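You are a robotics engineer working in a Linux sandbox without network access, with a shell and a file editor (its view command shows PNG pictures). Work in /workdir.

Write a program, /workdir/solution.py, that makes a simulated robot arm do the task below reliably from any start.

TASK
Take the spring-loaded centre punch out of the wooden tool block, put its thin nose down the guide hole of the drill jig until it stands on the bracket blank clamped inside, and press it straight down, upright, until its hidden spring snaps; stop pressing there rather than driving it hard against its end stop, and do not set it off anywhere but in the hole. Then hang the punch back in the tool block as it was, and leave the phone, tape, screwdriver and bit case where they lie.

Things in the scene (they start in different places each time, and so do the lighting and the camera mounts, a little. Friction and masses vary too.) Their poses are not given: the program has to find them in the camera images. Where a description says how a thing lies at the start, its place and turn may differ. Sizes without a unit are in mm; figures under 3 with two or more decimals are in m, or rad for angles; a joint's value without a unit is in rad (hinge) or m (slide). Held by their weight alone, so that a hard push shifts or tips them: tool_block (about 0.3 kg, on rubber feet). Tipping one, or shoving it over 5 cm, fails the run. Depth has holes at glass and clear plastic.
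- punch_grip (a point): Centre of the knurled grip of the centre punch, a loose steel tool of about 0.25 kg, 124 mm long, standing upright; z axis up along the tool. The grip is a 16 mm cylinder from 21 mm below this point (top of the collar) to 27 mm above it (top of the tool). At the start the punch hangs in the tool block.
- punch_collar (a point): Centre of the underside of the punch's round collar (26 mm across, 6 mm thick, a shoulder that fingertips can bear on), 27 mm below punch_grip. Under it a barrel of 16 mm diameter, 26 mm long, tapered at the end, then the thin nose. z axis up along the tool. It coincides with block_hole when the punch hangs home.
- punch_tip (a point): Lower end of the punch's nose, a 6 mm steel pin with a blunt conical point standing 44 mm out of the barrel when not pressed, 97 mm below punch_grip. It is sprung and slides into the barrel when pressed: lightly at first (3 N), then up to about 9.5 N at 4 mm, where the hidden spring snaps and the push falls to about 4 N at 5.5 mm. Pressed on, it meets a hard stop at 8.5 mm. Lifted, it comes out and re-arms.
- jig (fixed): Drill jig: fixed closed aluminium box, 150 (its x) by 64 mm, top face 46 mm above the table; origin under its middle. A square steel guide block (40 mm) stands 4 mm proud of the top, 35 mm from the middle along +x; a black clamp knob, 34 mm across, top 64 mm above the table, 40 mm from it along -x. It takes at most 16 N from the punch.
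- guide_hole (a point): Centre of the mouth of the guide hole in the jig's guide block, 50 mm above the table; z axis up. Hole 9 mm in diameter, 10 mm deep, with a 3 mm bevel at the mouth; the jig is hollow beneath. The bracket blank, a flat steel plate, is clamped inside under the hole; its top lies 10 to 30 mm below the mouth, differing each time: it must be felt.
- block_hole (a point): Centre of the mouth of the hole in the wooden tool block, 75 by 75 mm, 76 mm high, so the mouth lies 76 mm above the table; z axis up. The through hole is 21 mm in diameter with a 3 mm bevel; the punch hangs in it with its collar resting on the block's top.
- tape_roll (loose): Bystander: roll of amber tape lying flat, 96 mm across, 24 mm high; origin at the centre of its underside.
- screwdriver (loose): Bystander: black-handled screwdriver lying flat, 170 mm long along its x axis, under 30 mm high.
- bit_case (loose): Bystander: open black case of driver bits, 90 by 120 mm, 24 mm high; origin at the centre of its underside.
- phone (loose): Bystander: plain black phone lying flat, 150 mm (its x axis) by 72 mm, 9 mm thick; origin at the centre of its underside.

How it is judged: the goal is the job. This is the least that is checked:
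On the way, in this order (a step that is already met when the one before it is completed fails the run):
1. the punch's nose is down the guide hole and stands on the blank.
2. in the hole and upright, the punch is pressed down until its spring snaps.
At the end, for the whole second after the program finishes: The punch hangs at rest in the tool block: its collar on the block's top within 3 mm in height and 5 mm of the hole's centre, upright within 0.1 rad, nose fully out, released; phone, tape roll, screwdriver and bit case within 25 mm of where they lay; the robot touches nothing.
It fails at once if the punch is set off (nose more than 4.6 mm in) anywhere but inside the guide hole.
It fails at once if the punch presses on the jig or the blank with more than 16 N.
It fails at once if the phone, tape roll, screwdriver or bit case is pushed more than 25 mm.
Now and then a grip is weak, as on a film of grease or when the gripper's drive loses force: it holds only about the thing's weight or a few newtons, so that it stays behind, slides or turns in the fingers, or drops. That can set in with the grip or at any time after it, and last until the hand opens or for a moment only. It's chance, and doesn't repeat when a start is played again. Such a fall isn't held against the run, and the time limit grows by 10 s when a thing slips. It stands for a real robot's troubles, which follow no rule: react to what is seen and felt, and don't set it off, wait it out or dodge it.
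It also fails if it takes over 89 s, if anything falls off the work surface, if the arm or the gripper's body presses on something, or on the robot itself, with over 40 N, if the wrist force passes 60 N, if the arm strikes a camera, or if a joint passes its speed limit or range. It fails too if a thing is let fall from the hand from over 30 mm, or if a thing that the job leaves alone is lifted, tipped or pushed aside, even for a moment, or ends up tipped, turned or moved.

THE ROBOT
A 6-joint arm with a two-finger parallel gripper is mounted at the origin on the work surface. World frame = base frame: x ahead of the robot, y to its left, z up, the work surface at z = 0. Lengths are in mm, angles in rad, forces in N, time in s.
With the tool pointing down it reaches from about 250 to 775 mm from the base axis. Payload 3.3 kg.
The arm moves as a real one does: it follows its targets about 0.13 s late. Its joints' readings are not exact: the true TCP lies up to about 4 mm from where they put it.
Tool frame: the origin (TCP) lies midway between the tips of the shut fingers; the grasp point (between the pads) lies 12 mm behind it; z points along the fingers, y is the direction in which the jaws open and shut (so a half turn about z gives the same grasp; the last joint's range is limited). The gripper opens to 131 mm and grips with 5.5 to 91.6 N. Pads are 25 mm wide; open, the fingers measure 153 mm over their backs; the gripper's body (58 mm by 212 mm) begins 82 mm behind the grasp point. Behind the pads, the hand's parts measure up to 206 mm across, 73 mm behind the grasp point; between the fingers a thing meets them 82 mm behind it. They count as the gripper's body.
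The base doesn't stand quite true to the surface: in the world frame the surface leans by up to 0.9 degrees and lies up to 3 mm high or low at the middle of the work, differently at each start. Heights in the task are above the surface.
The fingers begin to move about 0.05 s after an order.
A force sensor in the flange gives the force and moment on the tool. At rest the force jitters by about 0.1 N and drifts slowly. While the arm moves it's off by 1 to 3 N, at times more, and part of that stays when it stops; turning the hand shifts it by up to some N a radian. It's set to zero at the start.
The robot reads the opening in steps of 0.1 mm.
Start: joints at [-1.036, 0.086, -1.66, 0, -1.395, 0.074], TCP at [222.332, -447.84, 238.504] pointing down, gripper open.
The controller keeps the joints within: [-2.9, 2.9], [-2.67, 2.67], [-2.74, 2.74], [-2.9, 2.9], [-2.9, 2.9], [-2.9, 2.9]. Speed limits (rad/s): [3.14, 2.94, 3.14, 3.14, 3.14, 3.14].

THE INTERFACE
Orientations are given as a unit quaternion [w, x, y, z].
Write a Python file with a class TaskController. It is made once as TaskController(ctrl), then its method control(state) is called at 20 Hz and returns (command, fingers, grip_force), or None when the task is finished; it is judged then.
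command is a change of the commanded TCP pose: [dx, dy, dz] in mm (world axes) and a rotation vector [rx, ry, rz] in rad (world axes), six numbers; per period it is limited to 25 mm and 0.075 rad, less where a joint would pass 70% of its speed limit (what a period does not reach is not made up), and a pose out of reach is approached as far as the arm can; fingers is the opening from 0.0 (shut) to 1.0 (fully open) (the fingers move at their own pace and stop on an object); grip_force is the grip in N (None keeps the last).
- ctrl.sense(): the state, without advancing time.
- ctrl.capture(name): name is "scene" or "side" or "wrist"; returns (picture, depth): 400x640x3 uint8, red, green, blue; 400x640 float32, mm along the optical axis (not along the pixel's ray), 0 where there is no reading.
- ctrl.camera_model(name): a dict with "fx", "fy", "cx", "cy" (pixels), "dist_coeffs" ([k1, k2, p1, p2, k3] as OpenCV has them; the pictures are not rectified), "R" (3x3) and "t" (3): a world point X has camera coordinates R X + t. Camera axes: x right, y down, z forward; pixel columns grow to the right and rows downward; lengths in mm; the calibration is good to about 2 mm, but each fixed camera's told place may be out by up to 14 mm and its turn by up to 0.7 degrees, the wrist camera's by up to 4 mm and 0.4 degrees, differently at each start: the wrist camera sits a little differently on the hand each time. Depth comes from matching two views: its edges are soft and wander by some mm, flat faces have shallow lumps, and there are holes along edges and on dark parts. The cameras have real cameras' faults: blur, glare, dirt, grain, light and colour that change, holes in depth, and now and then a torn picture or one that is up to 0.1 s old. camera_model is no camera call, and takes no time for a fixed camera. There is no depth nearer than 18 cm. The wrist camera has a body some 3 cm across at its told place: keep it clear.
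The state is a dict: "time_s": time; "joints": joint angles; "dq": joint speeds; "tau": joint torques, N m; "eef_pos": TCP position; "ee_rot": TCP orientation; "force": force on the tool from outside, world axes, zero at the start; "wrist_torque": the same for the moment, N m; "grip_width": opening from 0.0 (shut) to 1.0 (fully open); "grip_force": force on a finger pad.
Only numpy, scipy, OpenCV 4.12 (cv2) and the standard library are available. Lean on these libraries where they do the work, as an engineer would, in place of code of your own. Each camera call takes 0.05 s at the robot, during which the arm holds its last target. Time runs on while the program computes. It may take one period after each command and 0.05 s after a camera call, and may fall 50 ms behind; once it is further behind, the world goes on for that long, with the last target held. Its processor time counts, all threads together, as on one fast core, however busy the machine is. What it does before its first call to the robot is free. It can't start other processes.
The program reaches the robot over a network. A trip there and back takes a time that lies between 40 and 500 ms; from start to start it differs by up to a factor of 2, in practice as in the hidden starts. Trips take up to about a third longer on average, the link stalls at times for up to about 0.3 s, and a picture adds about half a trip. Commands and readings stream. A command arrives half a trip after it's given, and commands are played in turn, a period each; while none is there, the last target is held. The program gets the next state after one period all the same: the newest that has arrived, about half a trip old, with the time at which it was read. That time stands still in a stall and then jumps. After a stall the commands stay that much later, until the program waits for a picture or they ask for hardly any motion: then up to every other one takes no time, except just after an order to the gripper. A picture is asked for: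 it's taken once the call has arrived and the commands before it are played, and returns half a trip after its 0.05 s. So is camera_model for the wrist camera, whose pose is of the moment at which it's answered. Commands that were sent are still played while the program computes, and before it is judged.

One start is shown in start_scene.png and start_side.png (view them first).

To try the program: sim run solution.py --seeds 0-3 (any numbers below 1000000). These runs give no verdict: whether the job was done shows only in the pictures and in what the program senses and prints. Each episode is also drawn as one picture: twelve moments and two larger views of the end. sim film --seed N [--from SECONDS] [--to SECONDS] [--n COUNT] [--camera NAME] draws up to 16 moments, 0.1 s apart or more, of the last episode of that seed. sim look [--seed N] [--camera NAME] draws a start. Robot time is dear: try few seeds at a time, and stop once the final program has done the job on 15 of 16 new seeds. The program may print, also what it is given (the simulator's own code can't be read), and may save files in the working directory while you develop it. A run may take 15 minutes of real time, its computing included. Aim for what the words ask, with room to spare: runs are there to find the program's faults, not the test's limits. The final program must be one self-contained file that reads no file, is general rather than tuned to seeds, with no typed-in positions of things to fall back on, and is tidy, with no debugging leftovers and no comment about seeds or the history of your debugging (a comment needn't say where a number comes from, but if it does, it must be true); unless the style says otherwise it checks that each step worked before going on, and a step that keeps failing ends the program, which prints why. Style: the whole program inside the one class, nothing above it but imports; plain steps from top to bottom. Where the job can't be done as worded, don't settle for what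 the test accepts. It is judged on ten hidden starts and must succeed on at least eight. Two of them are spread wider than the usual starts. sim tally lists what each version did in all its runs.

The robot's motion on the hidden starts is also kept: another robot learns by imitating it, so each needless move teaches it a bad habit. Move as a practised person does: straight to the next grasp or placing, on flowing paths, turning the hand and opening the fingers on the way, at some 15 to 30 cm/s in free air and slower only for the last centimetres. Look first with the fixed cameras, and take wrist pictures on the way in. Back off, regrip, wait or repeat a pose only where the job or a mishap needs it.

View /workdir/start_scene.png

View /workdir/start_side.png

```bash
cd /workdir; ls -la; sim --help; sim run --help; sim look --help; nproc; python3 -c "import matplotlib; print(matplotlib.__version__)"
```

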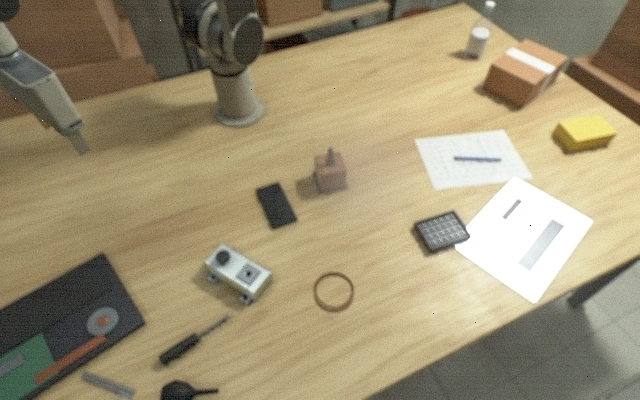

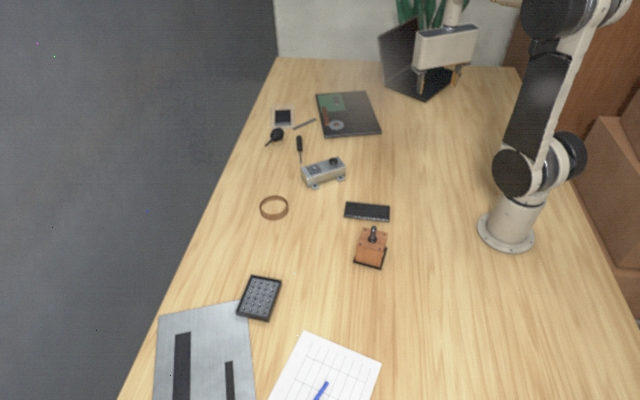

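```text
total 776
drwxr-xr-x  3 agent agent   4096 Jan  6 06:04 .
drwxr-xr-x 23 root  root    4096 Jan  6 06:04 ..
drwxr-xr-x  2 agent agent   4096 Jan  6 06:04 pics
-rw-r--r--  1 agent agent 438417 Jan  1  1970 start_scene.png
-rw-r--r--  1 agent agent 337566 Jan  1  1970 start_side.png
usage: sim [-h] {run,look,film,tally} ...

positional arguments:
  {run,look,film,tally}

options:
  -h, --help            show this help message and exit
usage: sim run [-h] [--seeds SEEDS] [--film] program

positional arguments:
  program

options:
  -h, --help     show this help message and exit
  --seeds SEEDS
  --film
usage: sim look [-h] [--seed SEED] [--camera CAMERA]

options:
  -h, --help       show this help message and exit
  --seed SEED
  --camera CAMERA
4
Traceback (most recent call last):
  File "<string>", line 1, in <module>
    import matplotlib; print(matplotlib.__version__)
    ^^^^^^^^^^^^^^^^^
ModuleNotFoundError: No module named 'matplotlib'
```

```bash
cd /workdir; mkdir -p data; cat > probe.py <<'E'
import numpy as np, pickle, time, os
class TaskController:
    def __init__(s, ctrl):
        s.c=ctrl
        d={}
        d['s0']=ctrl.sense()
        for n in ['scene','side','wrist']:
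            d[n]=ctrl.capture(n); t=ctrl.sense()['time_s']; d[n+'_m']=ctrl.camera_model(n); print(n,t,ctrl.sense()['time_s'])
        print(d['s0']); print({k:v for k,v in d.items() if k.endswith('_m')})
        k=len([f for f in os.listdir('data') if f.startswith('p')])
        pickle.dump(d,open('data/p_%d.pkl'%int(abs(d['scene_m']['t'][0])*1000),'wb'))
    def control(s,st):
        return None
E
sim run probe.py --seeds 0-5; ls data pics; sim tally
```

```text
seed 0: ran (1.81 s)
  peaks (forces smoothed over 0.04 s; joint_speed as a share of its limit): {'wrist_N': 0.02, 'joint_speed': 0.0}
  printed:
    scene 0.1167 0.1167
    side 0.2667 0.2667
    wrist 0.4167 0.475
    {'time_s': 0.0, 'joints': array([-1.03601252e+00,  8.64813608e-02, -1.66076204e+00,  1.18773686e-04,
           -1.39520187e+00,  7.39596911e-02]), 'dq': array([ 0.00067878, -0.00037983, -0.0019714 , -0.00063549, -0.00045351,
           -0.00014577]), 'tau': array([-1.14584468e-01, -2.81172558e+01,  1.91248805e+01, -9.73885824e-01,
            1.07875006e-02,  1.67232725e-03]), 'eef_pos': array([ 222.25165735, -447.63588986,  238.09350576]), 'ee_rot': array([-2.49080846e-04,  8.49902203e-01, -5.26940281e-01, -3.50874844e-04]), 'force': array([0., 0., 0.]), 'wrist_torque': array([-7.9998681e-05, -1.1256070e-03,  6.8089138e-04]), 'grip_force': 0.0, 'grip_width': 1.0002744320780608}
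    {'scene_m': {'fx': 399.1, 'fy': 399.1, 'cx': 322.9, 'cy': 210.5, 'dist_coeffs': array([0.0277, 0.    , 0.    , 0.    , 0.    ]), 'R': array([[ 0.45191543,  0.8919611 ,  0.01333582],
           [ 0.71566597, -0.35358939, -0.60232613],
           [-0.53253607,  0.28174446, -0.7981387 ]]), 't': array([-295.37421235, -316.62966092, 1394.2076141 ])}, 'side_m': {'fx': 382.3, 'fy': 382.3, 'cx': 322.2, 'cy': 206.3, 'dist_coeffs': array([0., 0., 0., 0., 0.]), 'R': array([[-0.99136907, -0.12962985,  0.01958216],
           [-0.10624354,  0.70687854, -0.6993104 ],
           [ 0.07680929, -0.69535519, -0.71454986]]), 't': array([ 560.02997012,   87.40056657, 1184.51278998])}, 'wrist_m': {'fx': 196.80666666666664, 'fy': 196.4333333333333, 'cx': 317.02, 'cy': 201.84, 'dist_coeffs': array([0., 0., 0., 0., 0.]), 'R': array([[-0.89559215, -0.44487348, -0.00151372],
           [-0.43297151,  0.87083988,  0.23275216],
           [-0.10222705,  0.2091064 , -0.9725349 ]]), 't': array([ -2.20903932, 455.16551884, 542.77443921])}}
seed 1: ran (1.7 s)
  peaks (forces smoothed over 0.04 s; joint_speed as a share of its limit): {'wrist_N': 0.02, 'joint_speed': 0.0}
  printed:
    scene 0.1 0.1
    side 0.2167 0.2167
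    wrist 0.3333 0.3833
    {'time_s': 0.0, 'joints': array([-1.03600169e+00,  8.64995326e-02, -1.66078818e+00,  9.40237327e-05,
           -1.39519551e+00,  7.40092613e-02]), 'dq': array([-0.00022071,  0.00020661, -0.00172596,  0.0001541 ,  0.00198664,
            0.0013664 ]), 'tau': array([ 2.33341016e-01, -2.81859730e+01,  1.91153193e+01, -9.20461177e-01,
            9.73543732e-03,  3.90382842e-03]), 'eef_pos': array([ 222.24431727, -447.62956618,  238.0735309 ]), 'ee_rot': array([-2.47048542e-04,  8.49893130e-01, -5.26954901e-01, -3.73342916e-04]), 'force': array([0., 0., 0.]), 'wrist_torque': array([0.01304643, 0.00869712, 0.00491604]), 'grip_force': 0.0, 'grip_width': 1.0002744320780608}
    {'scene_m': {'fx': 399.1, 'fy': 399.1, 'cx': 322.9, 'cy': 210.5, 'dist_coeffs': array([0.0277, 0.    , 0.    , 0.    , 0.    ]), 'R': array([[ 0.48150303,  0.87643692,  0.00362795],
           [ 0.68293849, -0.37259669, -0.62830464],
           [-0.54931762,  0.30500826, -0.77795894]]), 't': array([-321.38564379, -309.8693573 , 1370.9120465 ])}, 'side_m': {'fx': 382.3, 'fy': 382.3, 'cx': 322.2, 'cy': 206.3, 'dist_coeffs': array([0., 0., 0., 0., 0.]), 'R': array([[-9.95759644e-01, -9.19916302e-02,  5.20307771e-04],
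           [-6.57315649e-02,  7.07528937e-01, -7.03620753e-01],
           [ 6.43590873e-02, -7.00671352e-01, -7.10575517e-01]]), 't': array([ 560.51176157,   61.29089888, 1210.22805165])}, 'wrist_m': {'fx': 196.80666666666664, 'fy': 196.4333333333333, 'cx': 317.02, 'cy': 201.84, 'dist_coeffs': array([0., 0., 0., 0., 0.]), 'R': array([[-0.89559511, -0.44486753, -0.00150761],
           [-0.43296449,  0.87084348,  0.23275177],
           [-0.10223081,  0.20910409, -0.97253501]]), 't': array([ -2.21419282, 455.16545976, 542.77662659])}}
seed 2: ran (1.79 s)
  peaks (forces smoothed over 0.04 s; joint_speed as a share of its limit): {'wrist_N': 0.02, 'joint_speed': 0.0}
  printed:
    scene 0.1083 0.1083
    side 0.2667 0.2667
    wrist 0.4083 0.4583
    {'time_s': 0.0, 'joints': array([-1.03596717e+00,  8.64990386e-02, -1.66077605e+00,  1.18283499e-04,
           -1.39521694e+00,  7.40240660e-02]), 'dq': array([-0.00042702, -0.00059565,  0.00041311,  0.00064731,  0.00179704,
           -0.00083486]), 'tau': array([-1.94445075e-01, -2.81153381e+01,  1.91261551e+01, -9.86269101e-01,
            1.21453888e-02, -2.96637348e-03]), 'eef_pos': array([ 222.26568897, -447.61556011,  238.07821246]), 'ee_rot': array([-2.59666570e-04,  8.49897204e-01, -5.26948325e-01, -3.71732302e-04]), 'force': array([0., 0., 0.]), 'wrist_torque': array([-0.00020028,  0.00189536,  0.00142928]), 'grip_force': 0.0, 'grip_width': 1.0002744320780608}
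    {'scene_m': {'fx': 399.1, 'fy': 399.1, 'cx': 322.9, 'cy': 210.5, 'dist_coeffs': array([0.0277, 0.    , 0.    , 0.    , 0.    ]), 'R': array([[ 0.44015165,  0.89791793,  0.00314745],
           [ 0.71918653, -0.350436  , -0.59997112],
           [-0.53762185,  0.26634188, -0.80001547]]), 't': array([-287.4973207 , -342.80771371, 1383.08282898])}, 'side_m': {'fx': 382.3, 'fy': 382.3, 'cx': 322.2, 'cy': 206.3, 'dist_coeffs': array([0., 0., 0., 0., 0.]), 'R': array([[-0.99062269, -0.13645705, -0.00679354],
           [-0.09358424,  0.71393119, -0.69393389],
           [ 0.09954229, -0.68679089, -0.72000667]]), 't': array([ 587.65915216,   81.50224335, 1212.3203926 ])}, 'wrist_m': {'fx': 196.80666666666664, 'fy': 196.4333333333333, 'cx': 317.02, 'cy': 201.84, 'dist_coeffs': array([0., 0., 0., 0., 0.]), 'R': array([[-0.89559142, -0.44487493, -0.001515  ],
           [-0.43297321,  0.87083907,  0.23275207],
           [-0.10222624,  0.20910671, -0.97253493]]), 't': array([ -2.21177312, 455.161261  , 542.77957953])}}
seed 3: ran (1.78 s)
  peaks (forces smoothed over 0.04 s; joint_speed as a share of its limit): {'wrist_N': 0.02, 'joint_speed': 0.0}
  printed:
    scene 0.1083 0.1083
    side 0.2583 0.2583
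    wrist 0.4 0.4583
    {'time_s': 0.0, 'joints': array([-1.03598271e+00,  8.65015242e-02, -1.66079379e+00,  1.18600707e-04,
           -1.39516600e+00,  7.39995264e-02]), 'dq': array([-6.86981269e-04,  6.68921603e-04, -2.29895841e-04,  6.96771642e-04,
            5.33570035e-05, -8.18355480e-04]), 'tau': array([-3.15018167e-01, -2.85541560e+01,  1.90461633e+01, -1.00508824e+00,
           -2.64126712e-02, -5.87892503e-04]), 'eef_pos': array([ 222.26392157, -447.62755522,  238.0687035 ]), 'ee_rot': array([-2.52704204e-04,  8.49899566e-01, -5.26944527e-01, -3.58034972e-04]), 'force': array([0., 0., 0.]), 'wrist_torque': array([-0.01027073,  0.00160868,  0.00782963]), 'grip_force': 0.0, 'grip_width': 1.0002744320780608}
    {'scene_m': {'fx': 399.1, 'fy': 399.1, 'cx': 322.9, 'cy': 210.5, 'dist_coeffs': array([0.0277, 0.    , 0.    , 0.    , 0.    ]), 'R': array([[ 0.44715014,  0.89444656,  0.0047021 ],
           [ 0.72505857, -0.3593816 , -0.58748186],
           [-0.52378128,  0.26610189, -0.80922368]]), 't': array([-286.09703988, -353.83932563, 1380.10927784])}, 'side_m': {'fx': 382.3, 'fy': 382.3, 'cx': 322.2, 'cy': 206.3, 'dist_coeffs': array([0., 0., 0., 0., 0.]), 'R': array([[-0.99268275, -0.1203899 , -0.00933953],
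           [-0.07534728,  0.6780043 , -0.73118599],
           [ 0.09435965, -0.72513201, -0.68211423]]), 't': array([ 549.16449705,   95.22576017, 1197.09783823])}, 'wrist_m': {'fx': 196.80666666666664, 'fy': 196.4333333333333, 'cx': 317.02, 'cy': 201.84, 'dist_coeffs': array([0., 0., 0., 0., 0.]), 'R': array([[-0.89559054, -0.4448767 , -0.00151784],
           [-0.43297553,  0.87083795,  0.23275191],
           [-0.10222411,  0.2091076 , -0.97253496]]), 't': array([ -2.20723276, 455.16648276, 542.77324699])}}
seed 4: ran (1.7 s)
  peaks (forces smoothed over 0.04 s; joint_speed as a share of its limit): {'wrist_N': 0.02, 'joint_speed': 0.0}
  printed:
    scene 0.1 0.1
    side 0.2167 0.2167
    wrist 0.3333 0.3833
    {'time_s': 0.0, 'joints': array([-1.03599666e+00,  8.65019998e-02, -1.66078068e+00,  1.24359965e-04,
           -1.39519007e+00,  7.39981122e-02]), 'dq': array([-3.29684037e-05,  3.60646631e-04, -7.80738965e-04, -5.59917430e-04,
           -4.47704968e-04,  4.40392398e-04]), 'tau': array([ 1.96795973e-01, -2.83223044e+01,  1.90887701e+01, -9.26460440e-01,
           -1.04606243e-02, -2.30655886e-03]), 'eef_pos': array([ 222.2579467 , -447.62723624,  238.07427674]), 'ee_rot': array([-2.57868320e-04,  8.49895996e-01, -5.26950281e-01, -3.61794732e-04]), 'force': array([0., 0., 0.]), 'wrist_torque': array([ 0.00182195, -0.00340765,  0.01594612]), 'grip_force': 0.0, 'grip_width': 1.0002744320780608}
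    {'scene_m': {'fx': 399.1, 'fy': 399.1, 'cx': 322.9, 'cy': 210.5, 'dist_coeffs': array([0.0277, 0.    , 0.    , 0.    , 0.    ]), 'R': array([[ 0.44203754,  0.89686502, -0.0153606 ],
           [ 0.69445624, -0.35301477, -0.62698573],
           [-0.56774409,  0.26648396, -0.77887929]]), 't': array([-295.66705209, -284.65984055, 1404.24036851])}, 'side_m': {'fx': 382.3, 'fy': 382.3, 'cx': 322.2, 'cy': 206.3, 'dist_coeffs': array([0., 0., 0., 0., 0.]), 'R': array([[-0.99709138, -0.07407065,  0.01795312],
           [-0.06574088,  0.71667856, -0.69429819],
           [ 0.03856051, -0.693459  , -0.71946348]]), 't': array([ 539.81102769,   77.23281726, 1216.1188908 ])}, 'wrist_m': {'fx': 196.80666666666664, 'fy': 196.4333333333333, 'cx': 317.02, 'cy': 201.84, 'dist_coeffs': array([0., 0., 0., 0., 0.]), 'R': array([[-0.89559465, -0.44486846, -0.00150844],
           [-0.43296561,  0.87084302,  0.23275138],
           [-0.10223013,  0.209104  , -0.9725351 ]]), 't': array([ -2.21324355, 455.16746162, 542.77637302])}}
seed 5: ran (1.77 s)
  peaks (forces smoothed over 0.04 s; joint_speed as a share of its limit): {'wrist_N': 0.02, 'joint_speed': 0.0}
  printed:
    scene 0.1083 0.1083
    side 0.25 0.25
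    wrist 0.375 0.4417
    {'time_s': 0.0, 'joints': array([-1.03598393e+00,  8.64783497e-02, -1.66078634e+00,  8.72940163e-05,
           -1.39519110e+00,  7.39746540e-02]), 'dq': array([ 0.00034275,  0.00147349, -0.00124476, -0.00084596,  0.00097895,
           -0.00016214]), 'tau': array([-1.81266272e-01, -2.19324707e+01,  1.91448826e+01, -9.79021529e-01,
            2.01185274e-02,  1.99630350e-03]), 'eef_pos': array([ 222.25194095, -447.62959337,  238.08527343]), 'ee_rot': array([-2.37770059e-04,  8.49907244e-01, -5.26932148e-01, -3.62716273e-04]), 'force': array([0., 0., 0.]), 'wrist_torque': array([-0.01534639, -0.0053975 , -0.00130926]), 'grip_force': 0.0, 'grip_width': 1.0002744320780608}
    {'scene_m': {'fx': 399.1, 'fy': 399.1, 'cx': 322.9, 'cy': 210.5, 'dist_coeffs': array([0.0277, 0.    , 0.    , 0.    , 0.    ]), 'R': array([[ 0.45116392,  0.89224189,  0.01885548],
           [ 0.71541272, -0.34895783, -0.60532064],
           [-0.53351267,  0.28658828, -0.79575837]]), 't': array([-293.85682112, -337.17095801, 1384.98800853])}, 'side_m': {'fx': 382.3, 'fy': 382.3, 'cx': 322.2, 'cy': 206.3, 'dist_coeffs': array([0., 0., 0., 0., 0.]), 'R': array([[-0.99411509, -0.10599878, -0.02234828],
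           [-0.05992805,  0.70997556, -0.70167181],
           [ 0.09024309, -0.69620325, -0.71214972]]), 't': array([ 558.87430514,   77.962723  , 1200.2576469 ])}, 'wrist_m': {'fx': 196.80666666666664, 'fy': 196.4333333333333, 'cx': 317.02, 'cy': 201.84, 'dist_coeffs': array([0., 0., 0., 0., 0.]), 'R': array([[-0.89559152, -0.44487473, -0.00151458],
           [-0.43297283,  0.870839  ,  0.232753  ],
           [-0.10222697,  0.20910739, -0.9725347 ]]), 't': array([ -2.21147272, 455.160547  , 542.77858448])}}
6 run
data:
p_286097.pkl
p_287497.pkl
p_293856.pkl
p_295374.pkl
p_295667.pkl
p_321385.pkl

pics:
version 1, probe.py: 6 runs, on seeds 0-5; peak wrist force 0 N, highest fall 0 mm, largest shift of a thing to be left alone 0 mm
The program as it stands hasn't run.
```

```bash
cd /workdir; cat > v.py <<'E'
import numpy as np,pickle,glob,cv2
from scipy.spatial.transform import Rotation as Rot
def cloud(dep,m):
    K=np.array([[m['fx'],0,m['cx']],[0,m['fy'],m['cy']],[0,0,1]])
    u,v=np.meshgrid(np.arange(640.),np.arange(400.))
    n=cv2.undistortPoints(np.stack([u,v],-1).reshape(-1,1,2),K,m['dist_coeffs']).reshape(400,640,2)
    P=np.dstack([n*dep[...,None],dep])
    return (P-m['t'])@m['R']
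if __name__=='__main__':
  rows=[]
  for f in sorted(glob.glob('data/p_*.pkl')):
    d=pickle.load(open(f,'rb')); r=[]
    for n in ['scene','side']:
        im,dep=d[n]; W=cloud(dep,d[n+'_m'])
        h=cv2.applyColorMap(np.clip((W[...,2]+20)*1.8,0,255).astype(np.uint8),cv2.COLORMAP_TURBO); h[dep==0]=0
        r+=[im[...,::-1],h]
    rows.append(np.hstack(r))
  cv2.imwrite('a.png',np.vstack(rows[:3])); cv2.imwrite('b.png',np.vstack(rows[3:]))
  cv2.imwrite('c.png',d['wrist'][0][...,::-1])
  s=d['s0']; q=s['ee_rot']; R=Rot.from_quat([*q[1:],q[0]]).as_matrix(); m=d['wrist_m']
  print(R); print(R.T@(-m['R'].T@m['t']-s['eef_pos'])); print(R.T@m['R'].T)
E
python3 v.py
```

View /workdir/a.png

View /workdir/b.png

View /workdir/c.png

```text
[[ 4.44636786e-01 -8.95710884e-01 -3.74236280e-04]
 [-8.95710515e-01 -4.44636943e-01  8.13399476e-04]
 [-8.94970039e-04 -2.64599583e-05 -9.99999599e-01]]
[  69.06865064    2.73263355 -183.91379361]
[[ 2.59340386e-04 -9.72743905e-01 -2.31881925e-01]
 [ 9.99998870e-01  5.95670512e-04 -1.38042138e-03]
 [ 1.48092171e-03 -2.31881305e-01  9.72742960e-01]]
```

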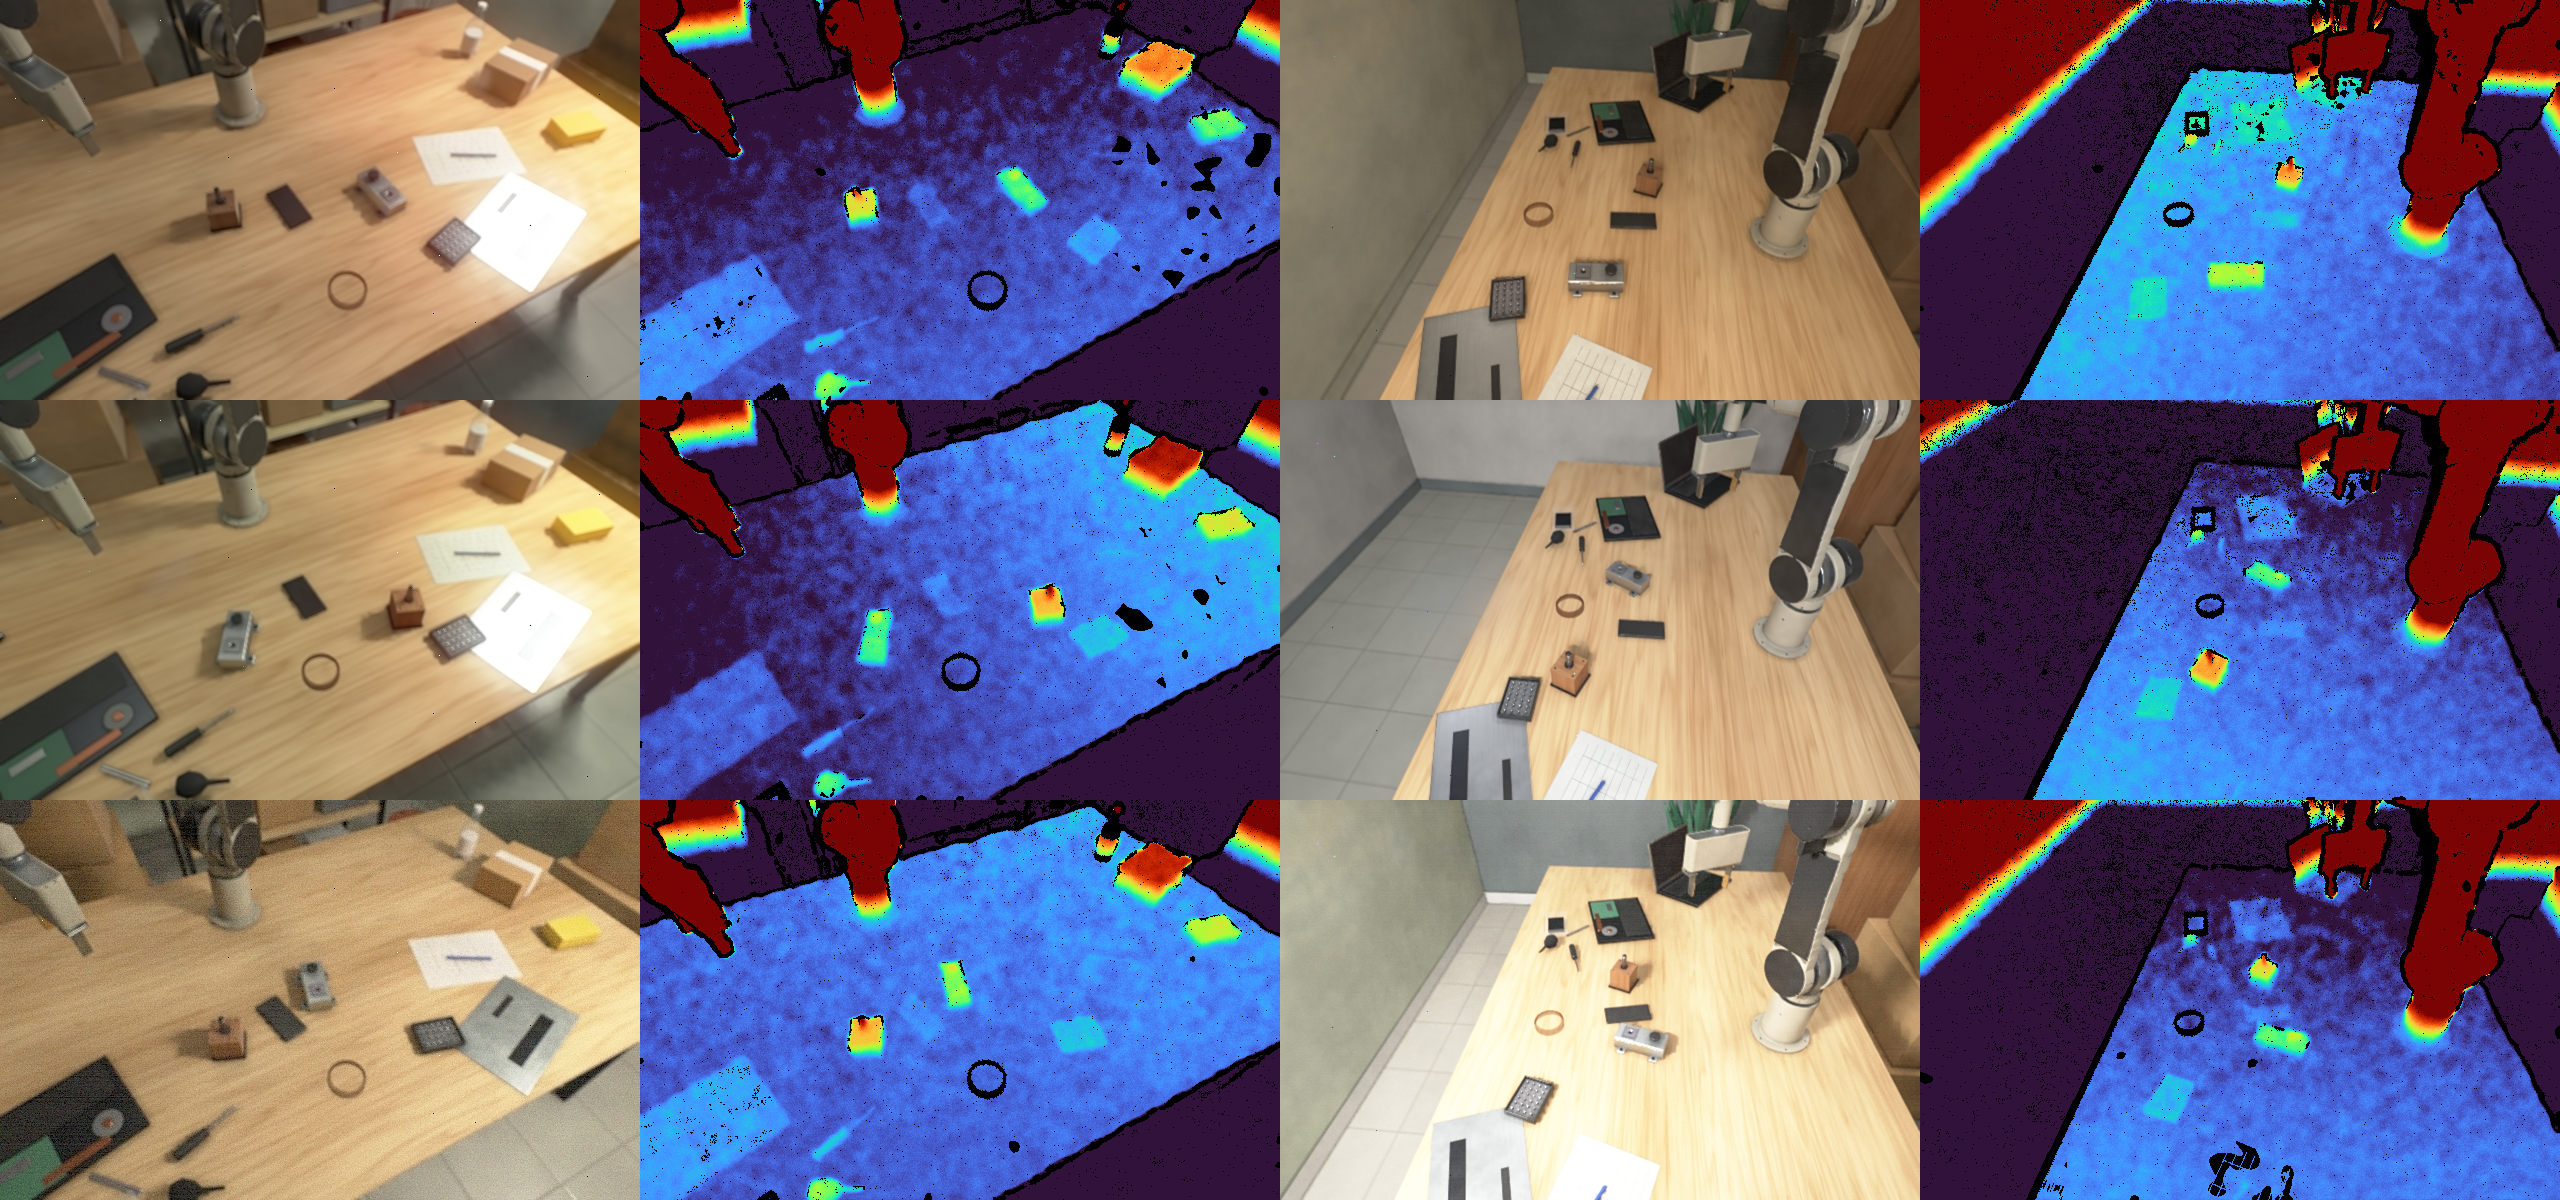

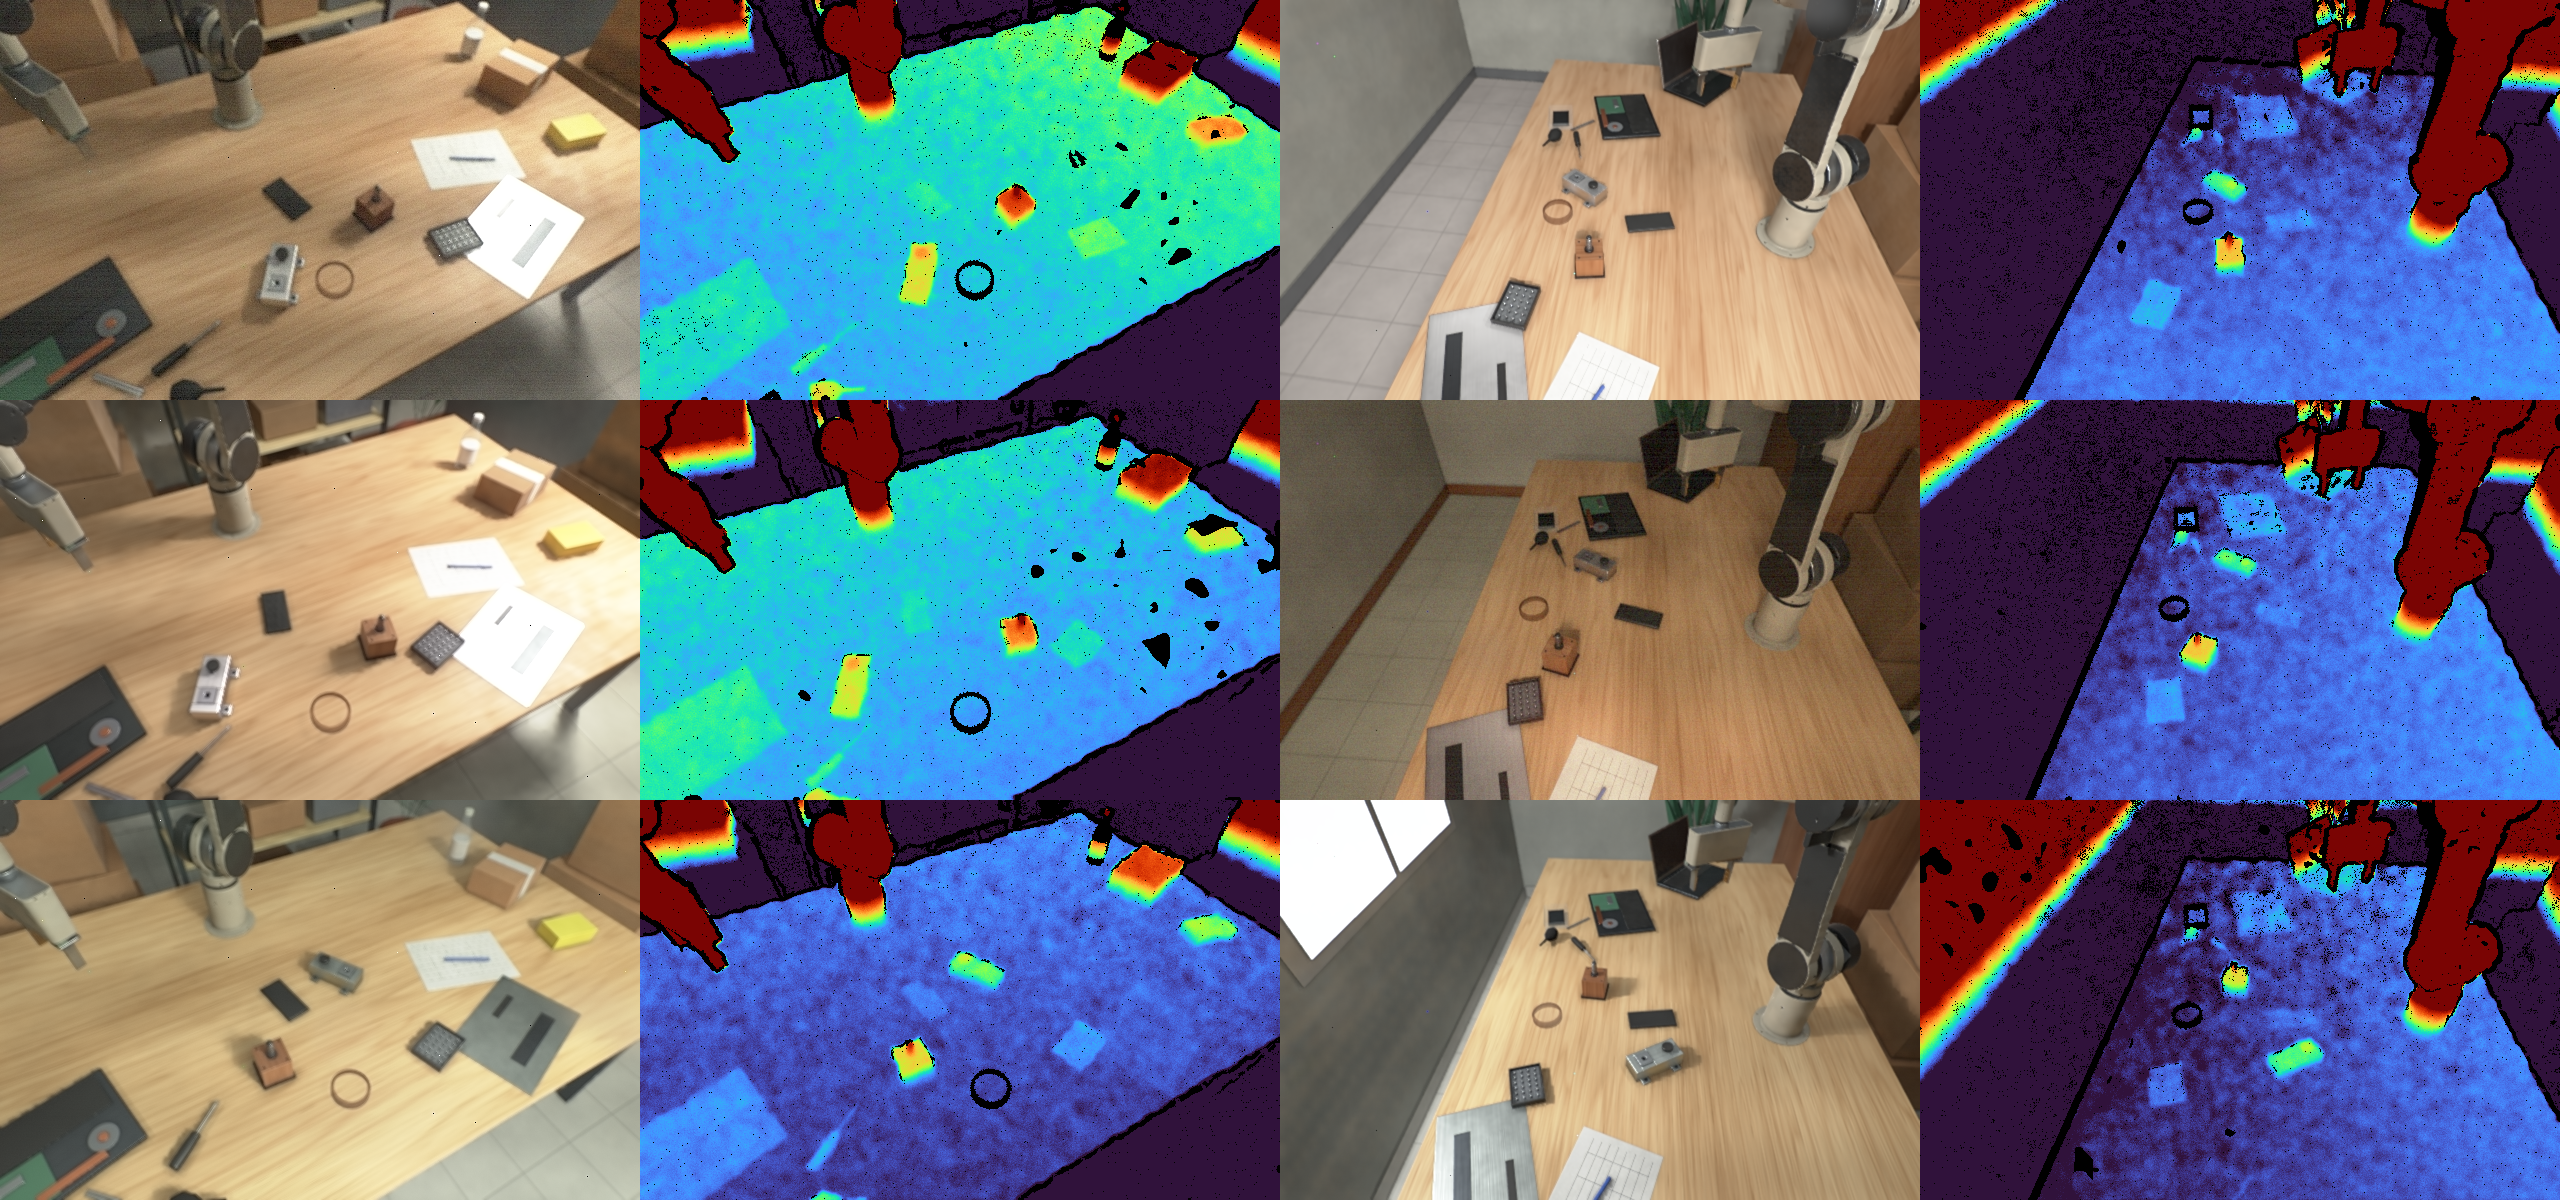

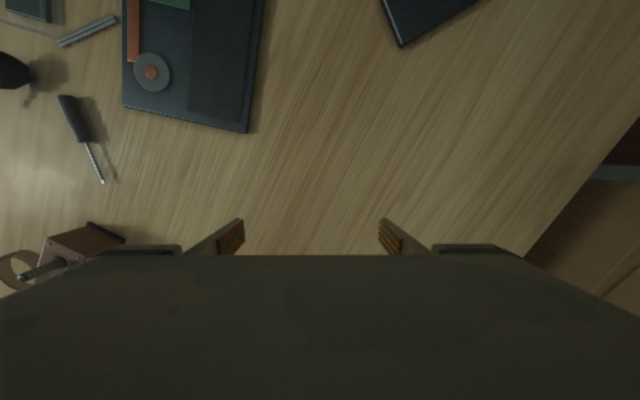

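```bash
cd /workdir; cat > coarse.py <<'E'
import numpy as np,pickle,glob,cv2,time
from v import cloud
def plane(P):
    keep=np.abs(P[:,2]-np.median(P[:,2]))<25
    A=np.c_[P[:,:2],np.ones(len(P))]
    for tol in (12,7,5,5):
        c=np.linalg.lstsq(A[keep],P[keep,2],rcond=None)[0]; keep=np.abs(A@c-P[:,2])<tol
    return c
def find(dep,m,verbose=False):
    W=cloud(dep,m); r=np.hypot(W[...,0],W[...,1])
    ok=(dep>0)&(r>200)&(r<850)&(W[...,0]>100)
    c=plane(W[ok&(np.abs(W[...,2])<60)][::7])
    h=W[...,2]-W[...,:2]@c[:2]-c[2]
    # slide along rays to table
    n,lab,st,_=cv2.connectedComponentsWithStats((ok&(h>33)).astype(np.uint8))
    out=[]
    for i in range(1,n):
        if st[i,4]<60: continue
        k=lab==i; P=W[k]; H=h[k]
        lv=np.percentile(H,60); top=np.abs(H-lv)<8
        (x,y),(a,b),an=cv2.minAreaRect(P[top,:2].astype(np.float32))
        hi=H>lv+8
        out.append((x,y,max(a,b),min(a,b),lv,H.max(),k.sum(),*(P[hi,:2].mean(0)-[x,y] if hi.any() else (0,0))))
    return c,np.array(out)
if __name__=='__main__':
  np.set_printoptions(precision=1,suppress=True,linewidth=150)
  for f in sorted(glob.glob('data/p_*.pkl')):
    d=pickle.load(open(f,'rb'))
    for n in ['scene','side']:
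        t=time.time();c,o=find(d[n][1],d[n+'_m']); print(f,n,c*[1e3,1e3,1],time.time()-t); print(o)
E
python3 coarse.py
```

```text
data/p_286097.pkl scene [ 18.1   0.2 -20.6] 0.04420280456542969
[[ 252.3 -431.8  154.2   60.8  449.8  608.9 5669.    33.4   18.5]
 [ 539.   232.4  150.2   70.4   48.2   70.1 1025.   -36.6   -0.7]
 [ 409.3 -191.6   79.8   72.4   76.7  122.3  862.    -1.6   -0.8]]
data/p_286097.pkl side [18.1 -6.4 -2.7] 0.026340961456298828
[[ 227.  -447.8  221.4   94.4  431.9  563.8 2720.     5.9   31.9]
 [ 162.2 -183.1   89.7   16.8  616.8  633.9  194.   -11.4   37.4]
 [ 410.  -201.5  118.3   70.2   72.4  110.7  518.     1.5    9.3]
 [ 541.5  237.8  146.2   69.1   46.    66.7 1119.   -43.7   -1.1]]
data/p_287497.pkl scene [ 2.6 21.7 -8.7] 0.027316570281982422
[[ 217.8 -437.2  216.7   73.   447.8  608.3 5691.    60.1   27.5]
 [ 625.   261.4   81.4   73.    75.6  127.8  971.    -0.1    1.5]
 [ 502.3 -180.3  156.6   61.7   47.1   67.  1207.   -37.6   18.7]]
data/p_287497.pkl side [12.  16.6 -9.8] 0.025576353073120117
[[ 241.1 -431.7  223.6   80.6  440.1  643.2 3313.   -19.6  127.5]
 [ 525.4 -174.8  150.5   75.8   44.    65.5  544.   -37.3   23.4]
 [ 647.6  266.1   81.8   72.7   75.4  125.1  943.    -2.2   -4.4]]
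data/p_293856.pkl scene [-5.5  8.3  1.9] 0.03443121910095215
[[ 260.5 -436.3  142.1   59.6  447.3  597.4 5141.    22.9   15. ]
 [ 180.8 -487.8   16.3    5.5  271.9  317.7   71.    22.7    4.5]
 [ 432.8   84.7  157.6   59.4   46.    66.9  836.   -39.1    8.1]
 [ 504.  -201.3   83.8   73.2   74.9  125.1 1076.    -0.2   -0.4]]
data/p_293856.pkl side [ 3.5 18.5 -8.6] 0.02576756477355957
[[ 235.2 -465.3  213.8  102.5  430.3  549.8 2706.    -0.3   31.6]
 [ 159.6 -193.2   93.4   14.7  615.4  633.1  183.   -12.9   34.5]
 [ 509.8 -199.6   79.4   73.4   73.4  116.2  516.    -2.4   -1.9]
 [ 431.3   91.   150.8   75.6   45.1   68.7  867.   -33.4    9.8]]
data/p_295374.pkl scene [-8.5 17.4 24.2] 0.026668071746826172
[[ 258.8 -428.6  138.6   61.5  440.1  603.1 5396.    27.6   19.7]
 [ 577.9  194.5   80.3   79.9   75.9  122.8  946.    -2.2   -0.4]
 [ 639.5 -112.8  157.1   65.6   46.6   67.9 1514.   -31.4   19.7]]
data/p_295374.pkl side [-10.4  14.3  -1.2] 0.026318073272705078
[[ 231.3 -455.9  212.9   97.3  420.7  539.4 2914.     4.1   33.1]
 [ 156.  -178.6   75.2   18.8  608.   621.5  192.    -7.7   30.4]
 [ 640.7 -106.4  141.6   73.1   46.5   65.1  598.   -24.8   21.9]
 [ 576.9  194.8   86.2   67.9   75.4  128.4  837.    -0.1   -0. ]]
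data/p_295667.pkl scene [-13.6  -2.2  21.6] 0.02744269371032715
[[ 291.4 -360.    98.7   30.1  583.9  607.8 1222.    16.5  -13.1]
 [ 254.2 -429.9  145.2   63.9  429.1  528.5 4201.   -17.5  -10.3]
 [ 644.4  175.4   79.9   70.7   74.9  127.3 1005.    -1.2   -0. ]
 [ 580.9 -256.3  155.1   64.9   46.    68.7 1578.   -36.6   18.3]]
data/p_295667.pkl side [-14.7   3.    2.2] 0.026353120803833008
[[ 229.9 -466.   237.    92.8  415.3  535.9 2708.     8.7   35.2]
 [ 164.3 -185.7   98.7   14.5  606.7  627.9  304.   -10.8   34.5]
 [ 588.5 -256.1  150.1   72.3   44.5   58.4  498.   -23.9   20.2]
 [ 653.6  173.7   78.3   73.3   75.   120.2  845.     2.6    0.8]]
data/p_321385.pkl scene [-10.4   6.   -1.7] 0.027120113372802734
[[ 300.8 -368.4   66.8   15.8  575.9  594.2  480.    15.8   -2.3]
 [ 250.5 -435.9  171.1   66.3  419.7  490.1 4018.    24.5    8.3]
 [ 406.2  187.7  152.8   72.6   45.8   68.5  925.   -36.1  -20.7]
 [ 612.1 -107.6   75.9   74.    74.8  123.  1113.    -2.1   -1.6]]
data/p_321385.pkl side [-17.7  -2.5  -2.7] 0.0256807804107666
[[ 207.3 -457.   236.1   82.9  420.1  524.3 2591.    19.8   17. ]
 [ 597.8 -122.5   89.    77.7   74.1  112.2  509.     5.1   -0.1]
 [ 397.   180.7  147.1   69.4   48.1   68.5 1022.   -31.6  -20. ]]
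```

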